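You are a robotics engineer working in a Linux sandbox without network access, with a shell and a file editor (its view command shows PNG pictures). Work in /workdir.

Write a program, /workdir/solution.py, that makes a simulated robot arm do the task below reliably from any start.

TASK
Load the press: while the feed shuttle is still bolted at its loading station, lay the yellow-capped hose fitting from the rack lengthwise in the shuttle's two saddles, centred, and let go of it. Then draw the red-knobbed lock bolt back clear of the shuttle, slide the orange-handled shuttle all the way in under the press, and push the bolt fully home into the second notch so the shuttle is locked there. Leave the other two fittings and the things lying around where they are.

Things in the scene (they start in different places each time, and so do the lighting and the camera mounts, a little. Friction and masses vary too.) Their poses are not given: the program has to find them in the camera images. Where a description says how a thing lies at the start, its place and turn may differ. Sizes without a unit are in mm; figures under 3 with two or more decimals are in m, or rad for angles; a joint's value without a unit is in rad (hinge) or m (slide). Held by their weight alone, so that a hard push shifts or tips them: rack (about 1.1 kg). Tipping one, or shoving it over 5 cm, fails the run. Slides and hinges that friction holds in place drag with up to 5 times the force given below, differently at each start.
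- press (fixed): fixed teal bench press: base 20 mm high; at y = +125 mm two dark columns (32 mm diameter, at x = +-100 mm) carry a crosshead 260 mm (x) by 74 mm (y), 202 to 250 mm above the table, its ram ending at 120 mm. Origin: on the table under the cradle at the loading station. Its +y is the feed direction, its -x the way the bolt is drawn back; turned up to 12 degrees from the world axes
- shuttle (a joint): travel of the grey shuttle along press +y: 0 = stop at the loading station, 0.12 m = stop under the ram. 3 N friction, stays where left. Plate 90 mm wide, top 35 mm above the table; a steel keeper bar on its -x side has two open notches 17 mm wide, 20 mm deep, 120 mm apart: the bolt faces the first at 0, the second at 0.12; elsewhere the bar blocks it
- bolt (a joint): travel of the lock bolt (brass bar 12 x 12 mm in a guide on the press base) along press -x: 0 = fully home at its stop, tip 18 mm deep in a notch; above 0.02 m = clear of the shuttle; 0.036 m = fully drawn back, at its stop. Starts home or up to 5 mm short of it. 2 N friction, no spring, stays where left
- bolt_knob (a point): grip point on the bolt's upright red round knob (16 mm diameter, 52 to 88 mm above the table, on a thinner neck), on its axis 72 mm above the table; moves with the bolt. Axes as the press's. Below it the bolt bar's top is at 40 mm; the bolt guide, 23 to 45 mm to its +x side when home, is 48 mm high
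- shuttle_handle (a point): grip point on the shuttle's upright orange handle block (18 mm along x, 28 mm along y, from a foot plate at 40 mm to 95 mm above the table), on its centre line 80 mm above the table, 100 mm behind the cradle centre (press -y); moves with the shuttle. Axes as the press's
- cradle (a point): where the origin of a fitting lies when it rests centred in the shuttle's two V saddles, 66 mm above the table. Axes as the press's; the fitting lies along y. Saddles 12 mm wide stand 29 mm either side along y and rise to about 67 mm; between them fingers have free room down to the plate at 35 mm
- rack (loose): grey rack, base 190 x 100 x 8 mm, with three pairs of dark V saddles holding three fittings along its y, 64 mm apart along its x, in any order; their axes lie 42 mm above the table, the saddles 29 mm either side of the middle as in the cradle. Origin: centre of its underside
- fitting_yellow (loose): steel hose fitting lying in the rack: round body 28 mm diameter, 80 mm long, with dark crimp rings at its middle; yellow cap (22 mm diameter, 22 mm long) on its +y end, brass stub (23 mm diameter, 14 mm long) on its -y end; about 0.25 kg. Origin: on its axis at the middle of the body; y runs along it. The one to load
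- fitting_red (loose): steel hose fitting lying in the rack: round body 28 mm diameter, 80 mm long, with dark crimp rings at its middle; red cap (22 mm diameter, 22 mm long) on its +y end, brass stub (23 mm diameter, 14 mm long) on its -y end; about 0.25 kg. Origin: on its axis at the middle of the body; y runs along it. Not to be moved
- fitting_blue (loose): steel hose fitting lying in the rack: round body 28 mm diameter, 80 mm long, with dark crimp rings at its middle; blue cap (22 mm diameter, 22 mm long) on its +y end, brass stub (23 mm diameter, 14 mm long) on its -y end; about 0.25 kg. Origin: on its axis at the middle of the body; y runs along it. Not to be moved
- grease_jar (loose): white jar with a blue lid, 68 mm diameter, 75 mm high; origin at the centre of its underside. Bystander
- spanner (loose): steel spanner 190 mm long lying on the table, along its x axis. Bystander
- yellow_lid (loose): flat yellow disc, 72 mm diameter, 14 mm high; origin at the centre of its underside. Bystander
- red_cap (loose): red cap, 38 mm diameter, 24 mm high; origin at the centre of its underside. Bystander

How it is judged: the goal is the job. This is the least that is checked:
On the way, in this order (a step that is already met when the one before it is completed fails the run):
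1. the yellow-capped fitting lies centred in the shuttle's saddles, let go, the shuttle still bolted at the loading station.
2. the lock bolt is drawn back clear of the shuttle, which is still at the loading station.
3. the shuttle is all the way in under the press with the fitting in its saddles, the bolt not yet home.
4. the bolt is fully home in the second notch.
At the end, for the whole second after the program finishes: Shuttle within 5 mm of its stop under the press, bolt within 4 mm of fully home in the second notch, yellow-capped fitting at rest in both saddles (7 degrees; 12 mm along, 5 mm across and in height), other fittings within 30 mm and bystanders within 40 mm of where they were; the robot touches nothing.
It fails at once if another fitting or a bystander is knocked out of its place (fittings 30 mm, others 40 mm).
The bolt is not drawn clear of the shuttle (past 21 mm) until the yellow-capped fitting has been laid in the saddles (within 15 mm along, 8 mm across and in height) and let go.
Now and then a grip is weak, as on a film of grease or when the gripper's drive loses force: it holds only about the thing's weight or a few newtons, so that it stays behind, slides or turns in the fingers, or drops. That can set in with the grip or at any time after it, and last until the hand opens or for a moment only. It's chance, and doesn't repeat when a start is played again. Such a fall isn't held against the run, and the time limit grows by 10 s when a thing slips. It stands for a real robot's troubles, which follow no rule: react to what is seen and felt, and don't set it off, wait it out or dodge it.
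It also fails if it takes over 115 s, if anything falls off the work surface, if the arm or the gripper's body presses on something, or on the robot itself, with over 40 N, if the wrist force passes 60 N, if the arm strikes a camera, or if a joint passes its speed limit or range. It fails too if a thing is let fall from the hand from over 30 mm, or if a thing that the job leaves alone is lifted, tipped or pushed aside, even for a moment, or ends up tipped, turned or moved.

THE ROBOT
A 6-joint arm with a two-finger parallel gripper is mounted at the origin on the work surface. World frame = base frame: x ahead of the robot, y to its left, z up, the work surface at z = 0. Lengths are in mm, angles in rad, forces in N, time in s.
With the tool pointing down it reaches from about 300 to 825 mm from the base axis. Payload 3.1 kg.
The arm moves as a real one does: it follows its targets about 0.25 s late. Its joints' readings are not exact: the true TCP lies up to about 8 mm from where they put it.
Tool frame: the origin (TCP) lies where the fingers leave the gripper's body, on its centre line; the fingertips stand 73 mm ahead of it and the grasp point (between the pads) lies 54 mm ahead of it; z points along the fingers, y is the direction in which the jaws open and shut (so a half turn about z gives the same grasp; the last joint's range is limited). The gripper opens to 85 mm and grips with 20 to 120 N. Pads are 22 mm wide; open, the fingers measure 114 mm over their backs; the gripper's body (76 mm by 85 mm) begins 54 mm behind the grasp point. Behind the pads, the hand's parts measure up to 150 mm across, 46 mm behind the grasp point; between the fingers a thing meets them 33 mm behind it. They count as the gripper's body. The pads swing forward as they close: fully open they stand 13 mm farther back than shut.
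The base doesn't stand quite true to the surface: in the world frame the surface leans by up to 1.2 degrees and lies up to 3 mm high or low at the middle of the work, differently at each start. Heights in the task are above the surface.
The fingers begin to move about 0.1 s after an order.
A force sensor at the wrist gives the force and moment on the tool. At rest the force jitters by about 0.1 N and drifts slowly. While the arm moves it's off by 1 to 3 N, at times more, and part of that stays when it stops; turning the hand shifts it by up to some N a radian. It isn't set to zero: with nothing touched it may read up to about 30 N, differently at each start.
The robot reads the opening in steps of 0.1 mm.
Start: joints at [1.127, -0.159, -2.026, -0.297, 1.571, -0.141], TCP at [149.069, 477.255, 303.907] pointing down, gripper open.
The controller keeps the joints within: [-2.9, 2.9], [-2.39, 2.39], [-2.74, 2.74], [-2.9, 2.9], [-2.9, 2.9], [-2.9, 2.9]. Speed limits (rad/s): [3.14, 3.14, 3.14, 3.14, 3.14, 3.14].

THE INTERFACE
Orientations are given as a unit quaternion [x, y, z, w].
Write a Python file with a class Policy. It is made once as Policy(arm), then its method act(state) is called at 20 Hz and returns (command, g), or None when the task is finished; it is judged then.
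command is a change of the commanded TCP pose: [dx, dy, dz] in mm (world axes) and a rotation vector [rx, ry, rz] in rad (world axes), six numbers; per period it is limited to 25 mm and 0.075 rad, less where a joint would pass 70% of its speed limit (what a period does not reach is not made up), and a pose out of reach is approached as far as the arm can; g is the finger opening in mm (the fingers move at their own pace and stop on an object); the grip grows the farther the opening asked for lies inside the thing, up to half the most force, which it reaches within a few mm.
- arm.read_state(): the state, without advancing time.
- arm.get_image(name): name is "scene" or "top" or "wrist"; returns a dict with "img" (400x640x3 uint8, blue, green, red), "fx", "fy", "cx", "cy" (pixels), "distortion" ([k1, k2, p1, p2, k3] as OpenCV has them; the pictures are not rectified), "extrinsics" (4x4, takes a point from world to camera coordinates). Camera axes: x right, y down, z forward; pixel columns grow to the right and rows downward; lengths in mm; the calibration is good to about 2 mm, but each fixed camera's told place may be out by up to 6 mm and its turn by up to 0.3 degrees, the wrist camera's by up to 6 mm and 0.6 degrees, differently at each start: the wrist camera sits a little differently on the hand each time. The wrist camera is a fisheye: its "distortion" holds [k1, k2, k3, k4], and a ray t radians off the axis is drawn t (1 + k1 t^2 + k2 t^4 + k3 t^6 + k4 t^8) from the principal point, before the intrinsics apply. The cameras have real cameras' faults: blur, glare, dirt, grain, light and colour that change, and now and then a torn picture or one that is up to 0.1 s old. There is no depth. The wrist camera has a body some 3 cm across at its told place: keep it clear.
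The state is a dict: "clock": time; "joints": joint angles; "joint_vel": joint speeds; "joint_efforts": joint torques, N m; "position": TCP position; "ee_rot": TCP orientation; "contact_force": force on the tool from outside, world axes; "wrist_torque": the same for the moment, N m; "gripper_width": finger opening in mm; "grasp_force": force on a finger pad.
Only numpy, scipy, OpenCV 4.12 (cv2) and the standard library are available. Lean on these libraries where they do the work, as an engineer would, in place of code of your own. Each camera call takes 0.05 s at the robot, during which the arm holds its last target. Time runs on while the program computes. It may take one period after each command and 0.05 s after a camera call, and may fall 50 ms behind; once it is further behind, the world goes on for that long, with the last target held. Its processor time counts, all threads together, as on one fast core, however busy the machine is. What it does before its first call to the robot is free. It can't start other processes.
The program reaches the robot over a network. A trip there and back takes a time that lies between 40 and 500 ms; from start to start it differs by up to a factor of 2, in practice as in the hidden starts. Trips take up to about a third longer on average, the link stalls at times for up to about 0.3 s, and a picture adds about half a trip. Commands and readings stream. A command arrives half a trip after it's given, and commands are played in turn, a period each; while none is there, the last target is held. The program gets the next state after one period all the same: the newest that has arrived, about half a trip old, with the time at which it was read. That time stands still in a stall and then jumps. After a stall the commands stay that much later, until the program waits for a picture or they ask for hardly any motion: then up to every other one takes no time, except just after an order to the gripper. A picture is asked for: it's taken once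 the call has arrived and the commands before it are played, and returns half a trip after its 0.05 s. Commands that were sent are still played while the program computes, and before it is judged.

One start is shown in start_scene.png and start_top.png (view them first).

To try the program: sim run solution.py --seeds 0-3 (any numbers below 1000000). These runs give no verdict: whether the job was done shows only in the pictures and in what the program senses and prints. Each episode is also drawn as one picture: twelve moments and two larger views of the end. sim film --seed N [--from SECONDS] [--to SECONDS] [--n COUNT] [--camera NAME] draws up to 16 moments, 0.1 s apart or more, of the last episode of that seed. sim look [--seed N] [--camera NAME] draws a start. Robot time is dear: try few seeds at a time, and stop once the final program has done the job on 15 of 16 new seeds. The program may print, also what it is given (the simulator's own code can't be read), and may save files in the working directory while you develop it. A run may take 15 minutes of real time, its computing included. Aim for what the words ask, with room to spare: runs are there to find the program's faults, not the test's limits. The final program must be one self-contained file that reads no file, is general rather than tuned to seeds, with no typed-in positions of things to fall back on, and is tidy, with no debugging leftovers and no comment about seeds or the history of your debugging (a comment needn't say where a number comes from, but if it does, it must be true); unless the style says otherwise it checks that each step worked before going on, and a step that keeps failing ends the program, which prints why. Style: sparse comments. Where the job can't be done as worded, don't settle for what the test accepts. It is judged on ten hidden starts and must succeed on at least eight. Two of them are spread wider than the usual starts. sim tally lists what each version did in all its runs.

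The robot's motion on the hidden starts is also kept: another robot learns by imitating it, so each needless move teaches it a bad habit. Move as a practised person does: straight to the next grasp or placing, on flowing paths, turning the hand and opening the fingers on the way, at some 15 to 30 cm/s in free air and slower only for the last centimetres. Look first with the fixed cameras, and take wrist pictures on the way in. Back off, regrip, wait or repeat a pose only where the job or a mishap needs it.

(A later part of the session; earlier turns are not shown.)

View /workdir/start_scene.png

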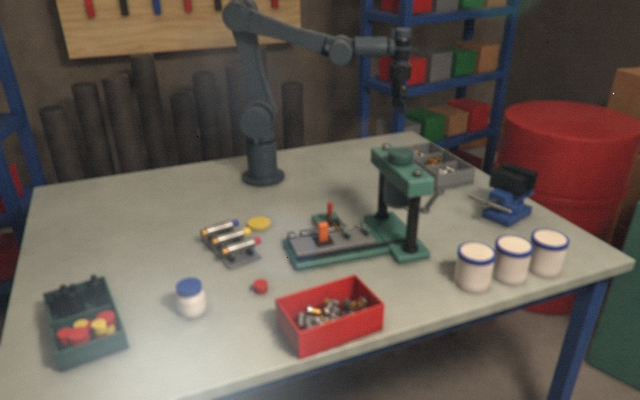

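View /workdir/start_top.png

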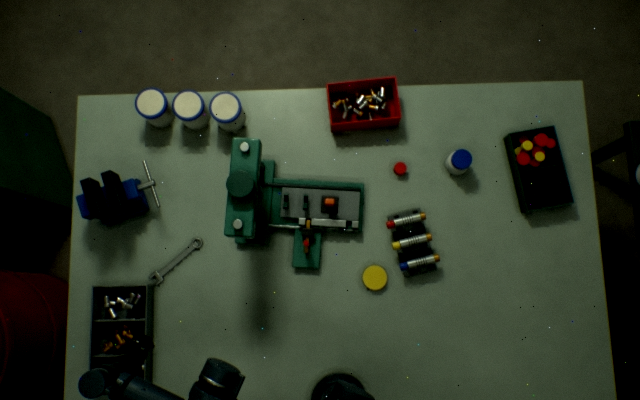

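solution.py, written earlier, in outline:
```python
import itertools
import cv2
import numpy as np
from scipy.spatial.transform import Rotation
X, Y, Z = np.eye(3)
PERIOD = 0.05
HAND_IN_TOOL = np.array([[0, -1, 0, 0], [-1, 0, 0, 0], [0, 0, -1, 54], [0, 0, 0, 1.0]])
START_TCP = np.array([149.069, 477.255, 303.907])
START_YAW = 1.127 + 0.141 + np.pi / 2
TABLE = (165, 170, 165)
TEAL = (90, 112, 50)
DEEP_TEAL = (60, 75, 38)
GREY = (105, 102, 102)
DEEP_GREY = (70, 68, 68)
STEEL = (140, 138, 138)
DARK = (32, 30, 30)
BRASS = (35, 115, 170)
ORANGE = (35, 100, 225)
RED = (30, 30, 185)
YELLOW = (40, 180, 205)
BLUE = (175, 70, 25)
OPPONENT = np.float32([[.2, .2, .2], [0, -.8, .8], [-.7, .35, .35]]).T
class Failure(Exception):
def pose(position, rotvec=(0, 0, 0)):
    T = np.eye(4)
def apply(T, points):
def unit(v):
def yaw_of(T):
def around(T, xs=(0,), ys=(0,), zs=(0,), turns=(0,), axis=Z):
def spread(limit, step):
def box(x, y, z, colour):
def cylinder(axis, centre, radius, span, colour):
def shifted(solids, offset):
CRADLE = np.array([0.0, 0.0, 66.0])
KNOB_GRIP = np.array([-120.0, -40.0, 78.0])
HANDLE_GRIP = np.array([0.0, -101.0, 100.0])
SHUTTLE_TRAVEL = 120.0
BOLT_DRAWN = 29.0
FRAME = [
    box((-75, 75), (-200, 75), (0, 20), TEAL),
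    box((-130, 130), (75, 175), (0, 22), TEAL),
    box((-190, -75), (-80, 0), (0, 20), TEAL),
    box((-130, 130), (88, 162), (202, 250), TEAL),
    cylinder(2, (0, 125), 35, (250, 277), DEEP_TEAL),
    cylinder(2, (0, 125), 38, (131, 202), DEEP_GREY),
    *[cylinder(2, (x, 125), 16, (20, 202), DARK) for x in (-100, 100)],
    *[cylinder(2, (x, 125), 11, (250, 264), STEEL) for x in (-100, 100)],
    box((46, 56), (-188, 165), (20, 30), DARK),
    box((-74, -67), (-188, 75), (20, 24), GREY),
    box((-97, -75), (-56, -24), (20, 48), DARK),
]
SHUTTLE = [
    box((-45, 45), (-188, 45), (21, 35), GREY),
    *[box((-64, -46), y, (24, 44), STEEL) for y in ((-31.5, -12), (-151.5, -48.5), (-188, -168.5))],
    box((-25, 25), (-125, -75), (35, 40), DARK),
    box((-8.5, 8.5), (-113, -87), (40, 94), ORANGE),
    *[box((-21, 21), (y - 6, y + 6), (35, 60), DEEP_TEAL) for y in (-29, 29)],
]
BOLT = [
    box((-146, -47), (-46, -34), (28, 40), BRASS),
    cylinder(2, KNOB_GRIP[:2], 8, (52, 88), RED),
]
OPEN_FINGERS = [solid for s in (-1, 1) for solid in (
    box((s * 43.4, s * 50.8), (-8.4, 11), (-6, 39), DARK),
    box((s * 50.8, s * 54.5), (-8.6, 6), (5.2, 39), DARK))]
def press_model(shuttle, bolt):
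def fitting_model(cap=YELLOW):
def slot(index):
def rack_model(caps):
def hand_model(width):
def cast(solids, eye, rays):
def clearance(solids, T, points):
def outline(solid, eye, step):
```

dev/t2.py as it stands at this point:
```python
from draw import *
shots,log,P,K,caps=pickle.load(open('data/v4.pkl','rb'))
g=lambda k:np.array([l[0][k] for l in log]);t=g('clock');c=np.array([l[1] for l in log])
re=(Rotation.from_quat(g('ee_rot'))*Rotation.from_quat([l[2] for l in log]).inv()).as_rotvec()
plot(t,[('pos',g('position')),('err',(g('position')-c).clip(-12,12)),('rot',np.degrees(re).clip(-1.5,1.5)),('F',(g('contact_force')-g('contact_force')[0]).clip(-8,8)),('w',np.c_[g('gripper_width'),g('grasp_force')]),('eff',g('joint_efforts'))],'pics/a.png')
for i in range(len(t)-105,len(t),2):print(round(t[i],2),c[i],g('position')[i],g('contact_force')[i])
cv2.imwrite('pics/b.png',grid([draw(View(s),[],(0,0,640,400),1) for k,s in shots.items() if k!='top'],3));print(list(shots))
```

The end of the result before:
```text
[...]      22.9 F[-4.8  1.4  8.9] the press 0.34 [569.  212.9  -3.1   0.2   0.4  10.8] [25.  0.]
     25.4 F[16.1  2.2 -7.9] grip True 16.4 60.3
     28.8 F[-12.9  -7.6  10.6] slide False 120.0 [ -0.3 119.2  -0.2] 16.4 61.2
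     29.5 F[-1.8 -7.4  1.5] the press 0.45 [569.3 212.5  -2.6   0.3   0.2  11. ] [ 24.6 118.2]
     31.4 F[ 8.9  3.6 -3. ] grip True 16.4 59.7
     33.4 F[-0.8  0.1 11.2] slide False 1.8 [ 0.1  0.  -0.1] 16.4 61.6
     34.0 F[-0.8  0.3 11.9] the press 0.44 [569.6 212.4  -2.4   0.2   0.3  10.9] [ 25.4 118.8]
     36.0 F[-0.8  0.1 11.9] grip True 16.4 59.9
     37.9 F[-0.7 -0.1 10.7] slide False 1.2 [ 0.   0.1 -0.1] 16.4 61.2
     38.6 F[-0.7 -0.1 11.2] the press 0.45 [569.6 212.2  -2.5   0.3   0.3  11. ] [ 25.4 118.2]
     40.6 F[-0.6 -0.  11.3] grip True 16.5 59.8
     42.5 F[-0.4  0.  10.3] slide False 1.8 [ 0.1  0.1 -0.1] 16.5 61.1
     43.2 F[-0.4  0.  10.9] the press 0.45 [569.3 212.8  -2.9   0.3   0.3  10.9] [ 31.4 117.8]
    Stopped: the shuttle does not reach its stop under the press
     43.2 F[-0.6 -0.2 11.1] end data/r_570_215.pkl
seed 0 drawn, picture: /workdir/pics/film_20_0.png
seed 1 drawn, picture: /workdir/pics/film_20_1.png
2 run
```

```bash
cd /workdir; cat > dev/lib.py <<'E'
import sys,pickle,time,glob;sys.path.insert(0,'/workdir')
from solution import *
import solution
np.set_printoptions(precision=1,suppress=True,linewidth=200)
_d=open('/workdir/dev/draw.py').read();exec(_d[_d.index('def show'):_d.index('d0=pickle')])
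def load(k):return pickle.load(open(k if '/' in k else f'/workdir/data/r_{k}.pkl','rb'))
def crop(img,roi=(170,50,490,290),s=2):
    a=img[roi[1]:roi[3],roi[0]:roi[2]].astype('f4');a=(a/np.percentile(a,98)).clip(0,1)**.8*255
    return cv2.resize(a.astype('u1'),None,fx=s,fy=s,interpolation=cv2.INTER_CUBIC)
def replay(c):
    class A:
        get_image=staticmethod(lambda n:c);read_state=staticmethod(lambda:c['st'])
    p=Policy(A);p.__dict__.update({k:(list(v) if isinstance(v,list) else v) for k,v in c['ctx'].items()});p.state=c['st'];return p
E
cat > dev/pl.py <<'E'
from lib import *
shots,log=load(sys.argv[1]);t0,t1=map(float,sys.argv[2:4]);f0=log[0][0]['contact_force'];log=[l for l in log if t0<=l[0]['clock']<=t1]
g=lambda k:np.array([l[0][k] for l in log]);t=g('clock');c=np.array([l[1] for l in log]);P=shots[-1]['ctx']['press'];R=P[:3,:3]
plot(t,[('pos',apply(np.linalg.inv(P),g('position')-54*Z)),('err',((g('position')-c)@R).clip(-7,7)),('F',(g('contact_force')-f0)@R),('M',g('wrist_torque')@R),('w',np.c_[g('gripper_width'),g('grasp_force')]),('eff',g('joint_efforts'))],'pics/a.png')
cv2.imwrite('pics/b.png',grid([crop(s['img']) if s['name']=='wrist' else cv2.resize(s['img'],(640,480)) for s in shots if t0<=s['st']['clock']<=t1][:9],3))
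E
python3 dev/pl.py 571_147 4.5 30
```

View /workdir/pics/a.png

View /workdir/pics/b.png

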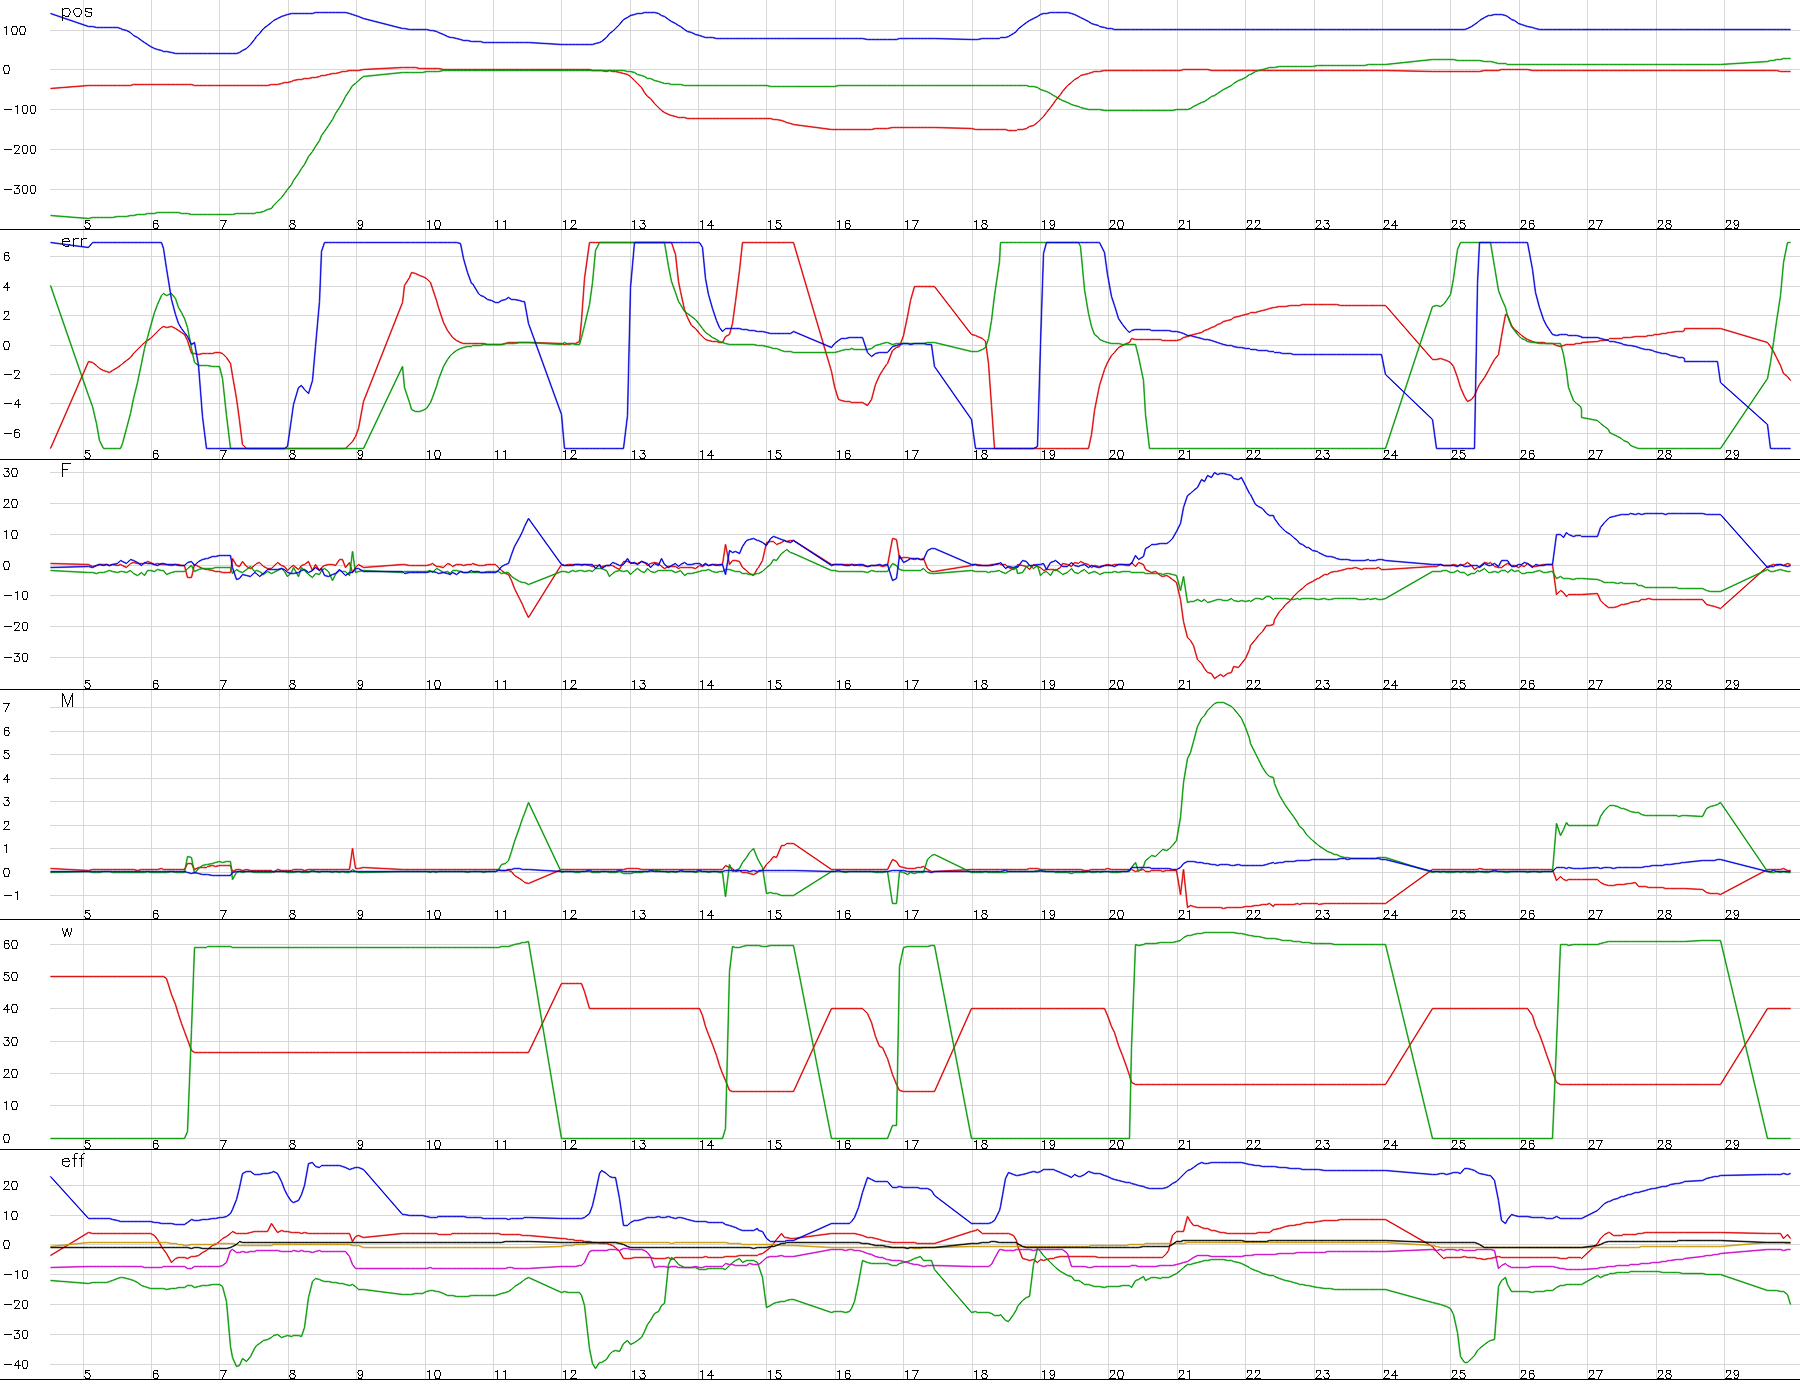

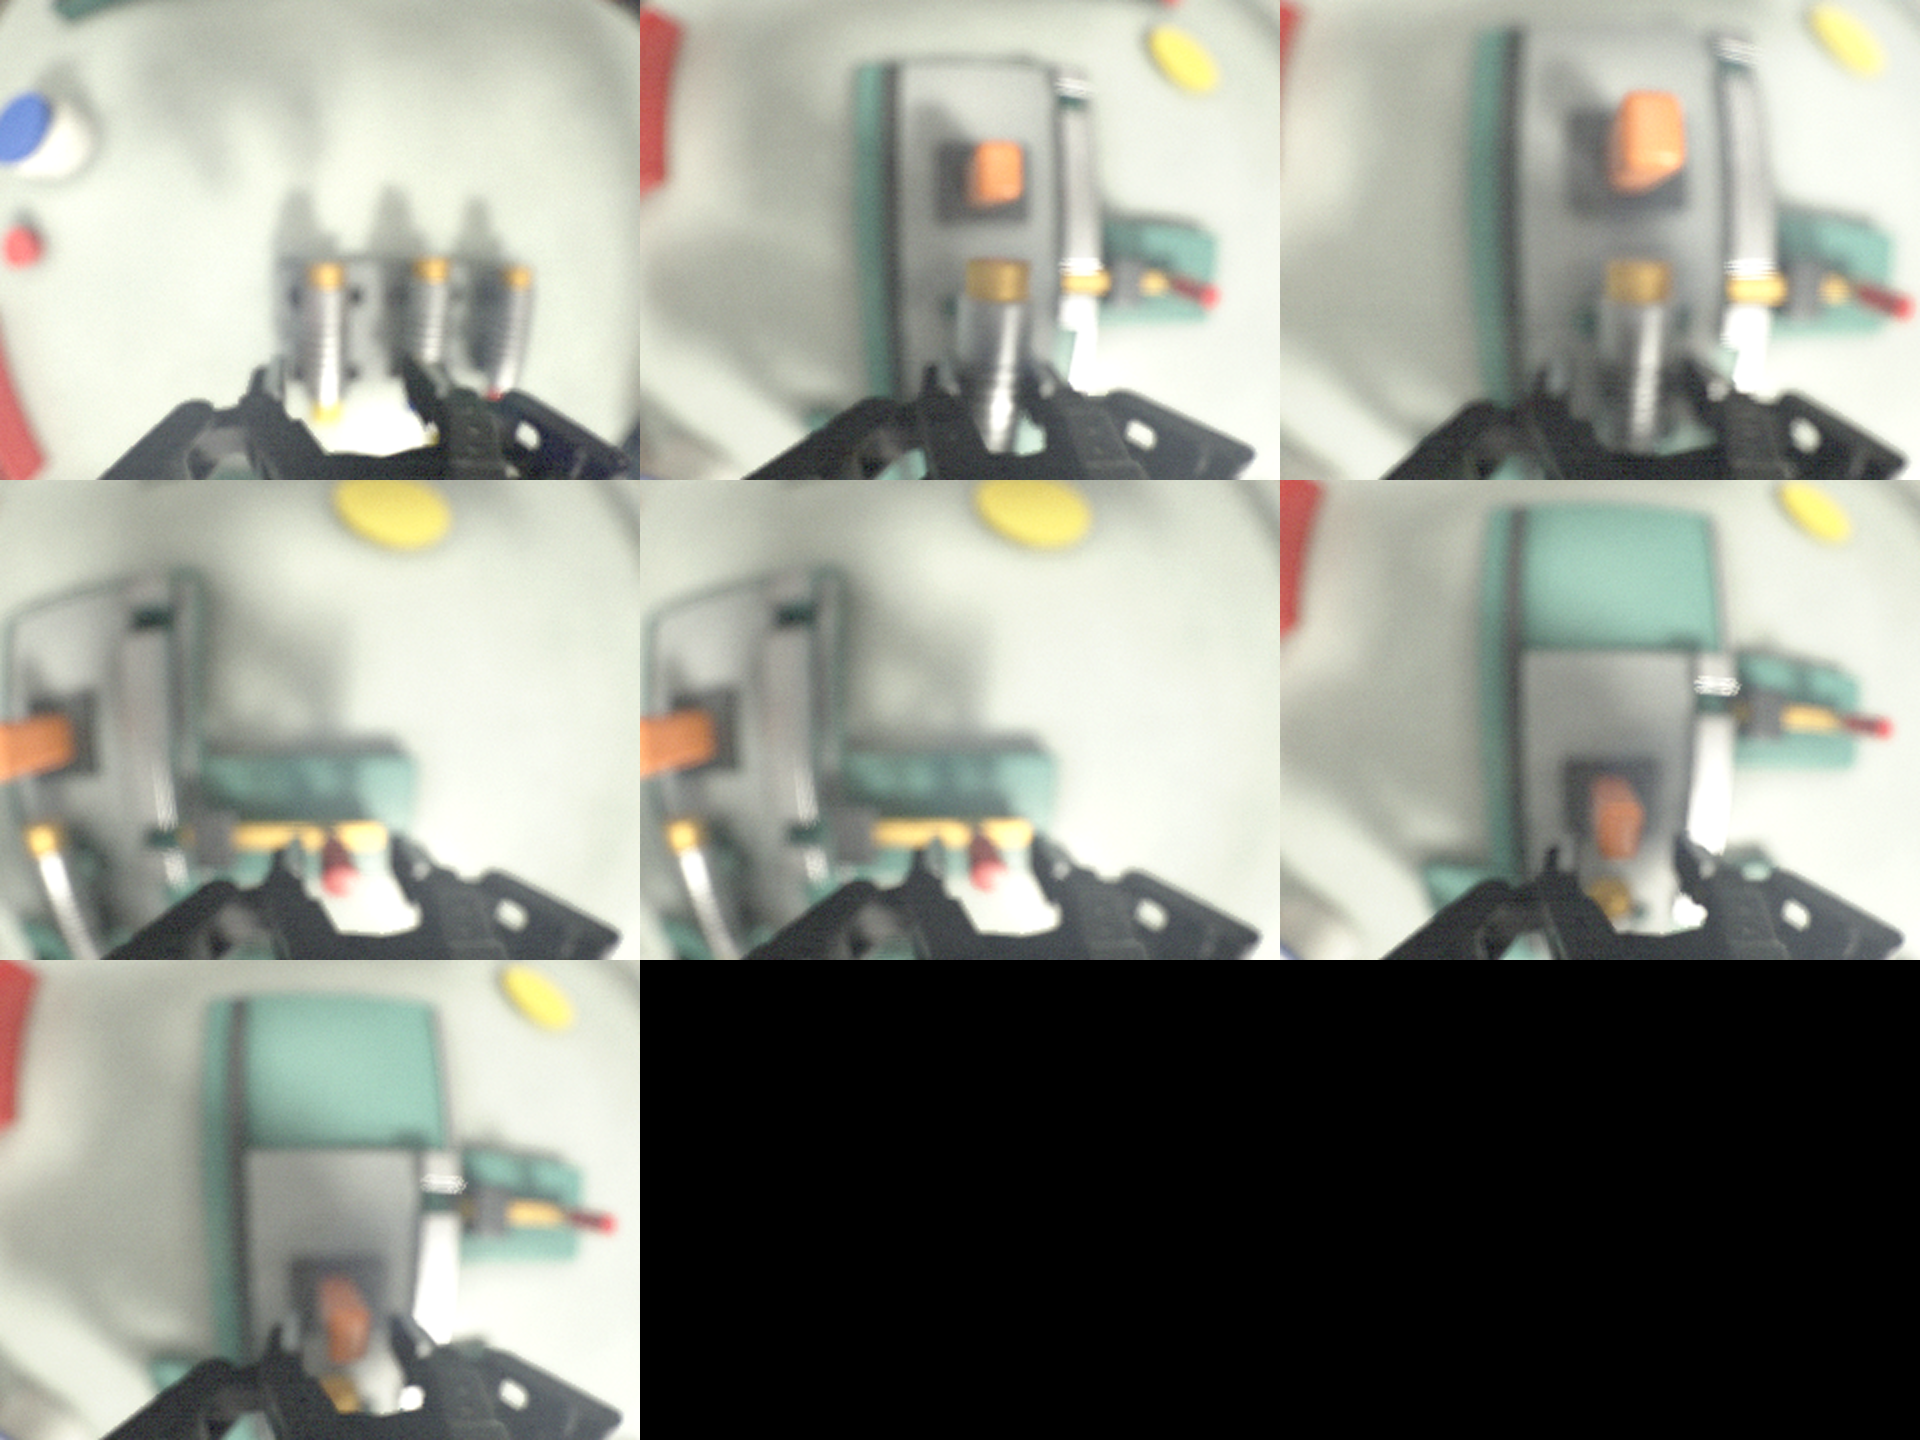

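```bash
cd /workdir; cat > dev/t7.py <<'E'
from lib import *
from scipy.signal import lfilter
from scipy.optimize import least_squares
for k in('571_147','570_215'):
    shots,log=load(k);g=lambda k:np.array([l[0][k] for l in log]);t=g('clock');c=np.array([l[1] for l in log]);p=g('position');F=g('contact_force')
    cyl=lambda p:np.c_[np.arctan2(p[:,1],p[:,0])*580,np.hypot(p[:,0],p[:,1]),p[:,2]]
    C,Q=cyl(c),cyl(p);n=np.arange(len(t))
    def sim(u,d,tau):a=np.exp(-1/tau);return lfilter([1-a],[1,-a],np.interp(n-d,n,u)-u[0])+u[0]
    for j in range(3):
        r=least_squares(lambda x:(sim(C[:,j],*x)-Q[:,j])[8:68],[6.2,3],loss='soft_l1');print(k,j,r.x*50,np.median(np.abs(r.fun)))
    a=np.arctan2(p[:,1],p[:,0]);w=g('gripper_width');i0=np.nonzero((abs(w-16.5)<.4)&(g('grasp_force')>50))[0][0];f=F-F[i0-8:i0-3].mean(0)
    Fc=np.c_[-f[:,0]*np.sin(a)+f[:,1]*np.cos(a),f[:,0]*np.cos(a)+f[:,1]*np.sin(a),f[:,2]]
    for i in range(i0-2,i0+72,3):print(round(t[i],2),Q[i],C[i-10]-Q[i],Fc[i],1000*(g('joints')[i]-g('joints')[i0]),np.degrees(Rotation.from_matrix(Rotation.from_quat(g('ee_rot')[i]).as_matrix()@HAND_IN_TOOL[:3,:3]).as_rotvec()))
E
python3 dev/t7.py; python3 dev/pl.py 570_215 4.5 35
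```

View /workdir/pics/b.png

```text
571_147 0 [464.2 128.7] 1.6742575896869454
571_147 1 [479.5 122.3] 0.7608266691130723
571_147 2 [541.    0.5] 1.8471038792838783
20.3 [ 53.3 563.1 155.6] [ 0.  -0.1 -0.8] [ 0.2 -0.   0.2] [-0.2 -0.2 -0.2  1.3  0.5  0.7] [-0.  -0.  -3.6]
20.43 [ 53.3 563.3 155.8] [-0.  -0.4 -1.1] [-0.4  0.9  1.8] [ 0.3 -0.  -0.  -0.  -0.8  0.1] [-0.1 -0.1 -3.6]
20.59 [ 53.3 563.4 155.8] [-0.  -0.4 -1. ] [-0.1 -2.1  6.2] [ 0.4  0.2  0.1 -0.1 -0.9  0.1] [-0.1 -0.1 -3.5]
20.75 [ 53.4 563.4 155.8] [-0.1 -0.4 -1. ] [-0.  -3.3  7.2] [ 0.7  0.3  0.  -0.4 -1.8  0.1] [-0.1 -0.1 -3.5]
20.87 [ 53.4 563.4 155.8] [-0.1 -0.4 -1. ] [ 0.  -3.8  7.3] [ 1.   0.3  0.1 -0.5 -2.5  0.1] [-0.2 -0.1 -3.5]
21.05 [ 53.8 563.5 155.7] [ 4.4  0.2 -1. ] [ -4.3 -12.   13.4] [ 3.3  1.   0.9 -0.3 -8.1  3.9] [-0.5 -0.1 -3.6]
21.19 [ 58.3 564.3 155.7] [11.6  1.4 -0.9] [ -5.5 -25.6  23.4] [11.7  3.2  3.6  0.2 -9.9 17.7] [-0.6 -0.1 -3.9]
21.35 [ 72.1 566.6 155.8] [12.7  2.  -1. ] [ -3.6 -33.3  27.8] [36.   8.6 10.6  0.8 -9.7 41.5] [-0.6 -0.2 -3.9]
21.5 [ 86.8 569.4 156. ] [12.8  2.4 -1. ] [ -2.  -36.3  28.6] [61.9 15.1 20.4  4.3 -9.4 66.8] [-0.6 -0.2 -3.8]
21.63 [100.2 572.3 156.1] [14.2  3.  -1. ] [ -0.7 -36.8  29.8] [85.4 21.8 30.3  7.6 -9.1 89.7] [-0.6 -0.2 -3.8]
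21.79 [115.8 576.2 156.3] [13.   3.  -0.9] [  0.6 -35.9  29.3] [113.2  30.6  43.3  12.   -8.9 117. ] [-0.5 -0.2 -3.8]
21.93 [129.6 579.9 156.5] [13.5  3.2 -0.8] [ -0.  -33.2  28.4] [137.7  39.3  56.   16.1  -8.7 141.2] [-0.5 -0.2 -3.8]
22.08 [142.8 583.7 156.7] [13.7  3.5 -0.6] [ -1.3 -27.9  22.9] [161.1  48.2  69.   20.   -8.6 163.9] [-0.5 -0.2 -3.7]
22.24 [153.5 587.2 156.9] [10.9  2.5 -0.5] [ -1.6 -23.3  18.5] [180.3  56.   80.7  23.8  -8.7 183.2] [-0.5 -0.3 -3.7]
22.4 [158.3 588.8 156.9] [ 9.9  1.8 -0.2] [ -2.2 -21.3  16.1] [188.9  59.8  86.5  26.2  -8.9 193.1] [-0.5 -0.2 -3.8]
22.54 [160.3 589.4 157. ] [ 8.6  1.1 -0. ] [ -3.7 -16.1  11.9] [192.5  61.1  88.8  27.2  -9.  197.3] [-0.5 -0.2 -3.8]
22.69 [161.1 589.6 157. ] [8.4 0.8 0.2] [ -5.  -12.8   9.1] [194.   61.7  89.7  27.7  -9.2 199.4] [-0.5 -0.2 -3.9]
22.82 [161.5 589.7 157. ] [8.6 0.7 0.3] [-5.5 -9.9  6.6] [194.7  61.9  90.2  28.1  -9.4 200.6] [-0.6 -0.2 -3.9]
22.98 [161.8 589.8 157.1] [8.9 0.6 0.5] [-6.4 -7.9  4.7] [195.4  62.1  90.6  28.4  -9.5 201.7] [-0.6 -0.2 -3.9]
23.15 [162.2 590.  157.1] [9.1 0.6 0.6] [-7.2 -5.9  3.2] [196.2  62.3  91.1  28.7  -9.7 202.9] [-0.6 -0.2 -4. ]
23.29 [162.6 590.1 157.1] [9.2 0.6 0.6] [-7.5 -4.9  2.4] [196.9  62.6  91.6  29.   -9.7 203.8] [-0.6 -0.2 -4. ]
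23.44 [163.1 590.3 157.1] [9.3 0.6 0.6] [-7.6 -4.4  1.7] [197.8  63.   92.2  29.2  -9.8 204.8] [-0.6 -0.2 -4. ]
23.6 [163.6 590.5 157.1] [9.4 0.6 0.7] [-7.9 -3.8  1.6] [198.7  63.4  92.9  29.5  -9.8 205.8] [-0.6 -0.2 -4. ]
23.74 [164.2 590.6 157.1] [9.4 0.6 0.7] [-7.9 -4.1  1.6] [199.7  63.9  93.5  29.7  -9.8 206.8] [-0.6 -0.2 -4. ]
23.9 [164.7 590.9 157.1] [9.3 0.6 0.6] [-7.8 -4.1  1.6] [200.7  64.4  94.3  30.   -9.8 207.9] [-0.6 -0.2 -4. ]
570_215 0 [449.  154.1] 1.4508415623506323
570_215 1 [453.7 152.1] 0.837876078601596
570_215 2 [538.4  68.9] 1.808582524540384
25.28 [110.  599.  151.5] [ 0.7  0.  -0.7] [-1.4  8.5 -1.9] [ 1.  -1.8 -2.2  2.  -3.5  1.3] [-0.  -0.  10.6]
25.43 [109.8 600.1 151.9] [ 0.9 -1.1 -1.1] [-0.7 11.3 -3.7] [ 0.2  0.  -0.  -0.1 -0.5 -0.1] [ 0.1 -0.2 10.6]
25.59 [109.8 600.1 151.9] [ 1.  -1.1 -1.1] [-0.7 10.2 -3.6] [-0.1  0.   0.  -0.   0.2 -0.3] [ 0.2 -0.2 10.6]
25.73 [109.8 600.1 151.9] [ 1.  -1.1 -1.1] [-0.7 10.2 -3.5] [-0.1  0.   0.  -0.   0.2 -0.3] [ 0.2 -0.2 10.6]
25.88 [109.8 600.1 151.9] [ 0.9 -1.1 -1.1] [-1.  10.9 -3.8] [ 0.4  0.1  0.1 -0.1 -1.  -0.3] [ 0.1 -0.2 10.6]
26.04 [110.7 600.1 151.9] [ 4.7 -1.  -1.1] [-9.1  9.7 -4. ] [ 4.   0.6  0.5 -0.4 -8.8  3.9] [-0.3 -0.2 10.6]
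26.19 [118.8 600.3 151.9] [ 7.7 -0.8 -1.1] [-7.6  5.3 -1.6] [17.9  0.8  0.9 -0.2 -8.6 17.9] [-0.3 -0.2 10.6]
26.34 [131.  600.6 151.9] [ 9.9 -0.4 -1.1] [-7.   0.4  1.1] [39.   1.7  2.2  0.1 -8.7 38.7] [-0.3 -0.2 10.6]
26.49 [144.8 601.4 151.9] [10.5 -0.  -1. ] [-6.4 -5.6  3.6] [62.9  3.5  4.5  0.3 -8.8 62.4] [-0.3 -0.2 10.6]
26.64 [159.1 602.5 151.9] [10.5  0.4 -1. ] [ -6.  -10.7   7.6] [87.8  6.1  8.   0.6 -8.8 87. ] [-0.3 -0.3 10.6]
26.79 [173.5 604.  151.9] [10.4  0.7 -1. ] [ -5.4 -13.5   8.6] [112.9   9.6  13.4   2.9  -8.7 111.8] [-0.3 -0.3 10.6]
26.94 [187.8 605.8 151.9] [10.2  0.9 -0.9] [ -4.  -14.4  10.6] [138.   13.9  20.1   5.5  -8.6 136.6] [-0.3 -0.3 10.7]
27.08 [200.5 607.8 152. ] [10.8  1.3 -0.9] [ -4.3 -14.4   9.5] [160.1  18.5  27.    8.   -8.4 158.4] [-0.3 -0.3 10.7]
27.22 [209.5 609.3 152. ] [ 9.6  1.2 -0.8] [ -4.2 -12.6   8.9] [175.9  22.1  32.4   9.8  -8.3 173.9] [-0.3 -0.3 10.7]
27.38 [216.1 610.6 152. ] [ 6.7  0.6 -0.8] [ -4.1 -10.5   7.2] [187.6  24.9  36.7  11.1  -8.3 185.6] [-0.3 -0.3 10.7]
27.53 [218.6 611.  152. ] [ 4.8  0.2 -0.7] [-5.  -8.7  5.6] [192.   26.   38.3  11.6  -8.3 190.2] [-0.3 -0.3 10.7]
27.69 [219.8 611.2 152. ] [ 4.3 -0.  -0.6] [-5.3 -7.   4.1] [194.1  26.4  39.   11.9  -8.4 192.6] [-0.3 -0.3 10.7]
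27.83 [220.4 611.3 152.1] [ 4.2 -0.1 -0.6] [-5.4 -5.6  3.1] [195.2  26.7  39.4  12.   -8.4 193.9] [-0.3 -0.3 10.7]
27.99 [221.  611.4 152.1] [ 4.2 -0.2 -0.6] [-5.6 -4.4  2. ] [196.2  26.9  39.8  12.1  -8.4 195.1] [-0.3 -0.3 10.6]
28.14 [221.6 611.5 152.1] [ 4.3 -0.2 -0.5] [-5.9 -3.5  1.6] [197.2  27.1  40.1  12.2  -8.4 196.1] [-0.3 -0.3 10.6]
28.29 [222.1 611.6 152.1] [ 4.3 -0.2 -0.5] [-6.2 -3.3  1.2] [198.1  27.4  40.5  12.3  -8.4 197.2] [-0.3 -0.3 10.6]
28.44 [222.6 611.8 152.1] [ 4.3 -0.2 -0.5] [-6.2 -3.1  0.9] [199.1  27.6  40.8  12.3  -8.4 198.1] [-0.3 -0.3 10.6]
28.59 [223.2 611.9 152.1] [ 4.3 -0.2 -0.5] [-6.1 -3.2  1.1] [200.   27.9  41.2  12.5  -8.4 199. ] [-0.3 -0.3 10.6]
28.74 [223.7 612.  152.1] [ 4.4 -0.2 -0.5] [-5.9 -3.2  1.1] [201.   28.1  41.6  12.6  -8.4 200.1] [-0.3 -0.3 10.6]
28.89 [224.3 612.1 152.1] [ 4.4 -0.2 -0.5] [-6.  -3.2  1.2] [201.9  28.4  42.   12.8  -8.4 201. ] [-0.3 -0.3 10.6]
```

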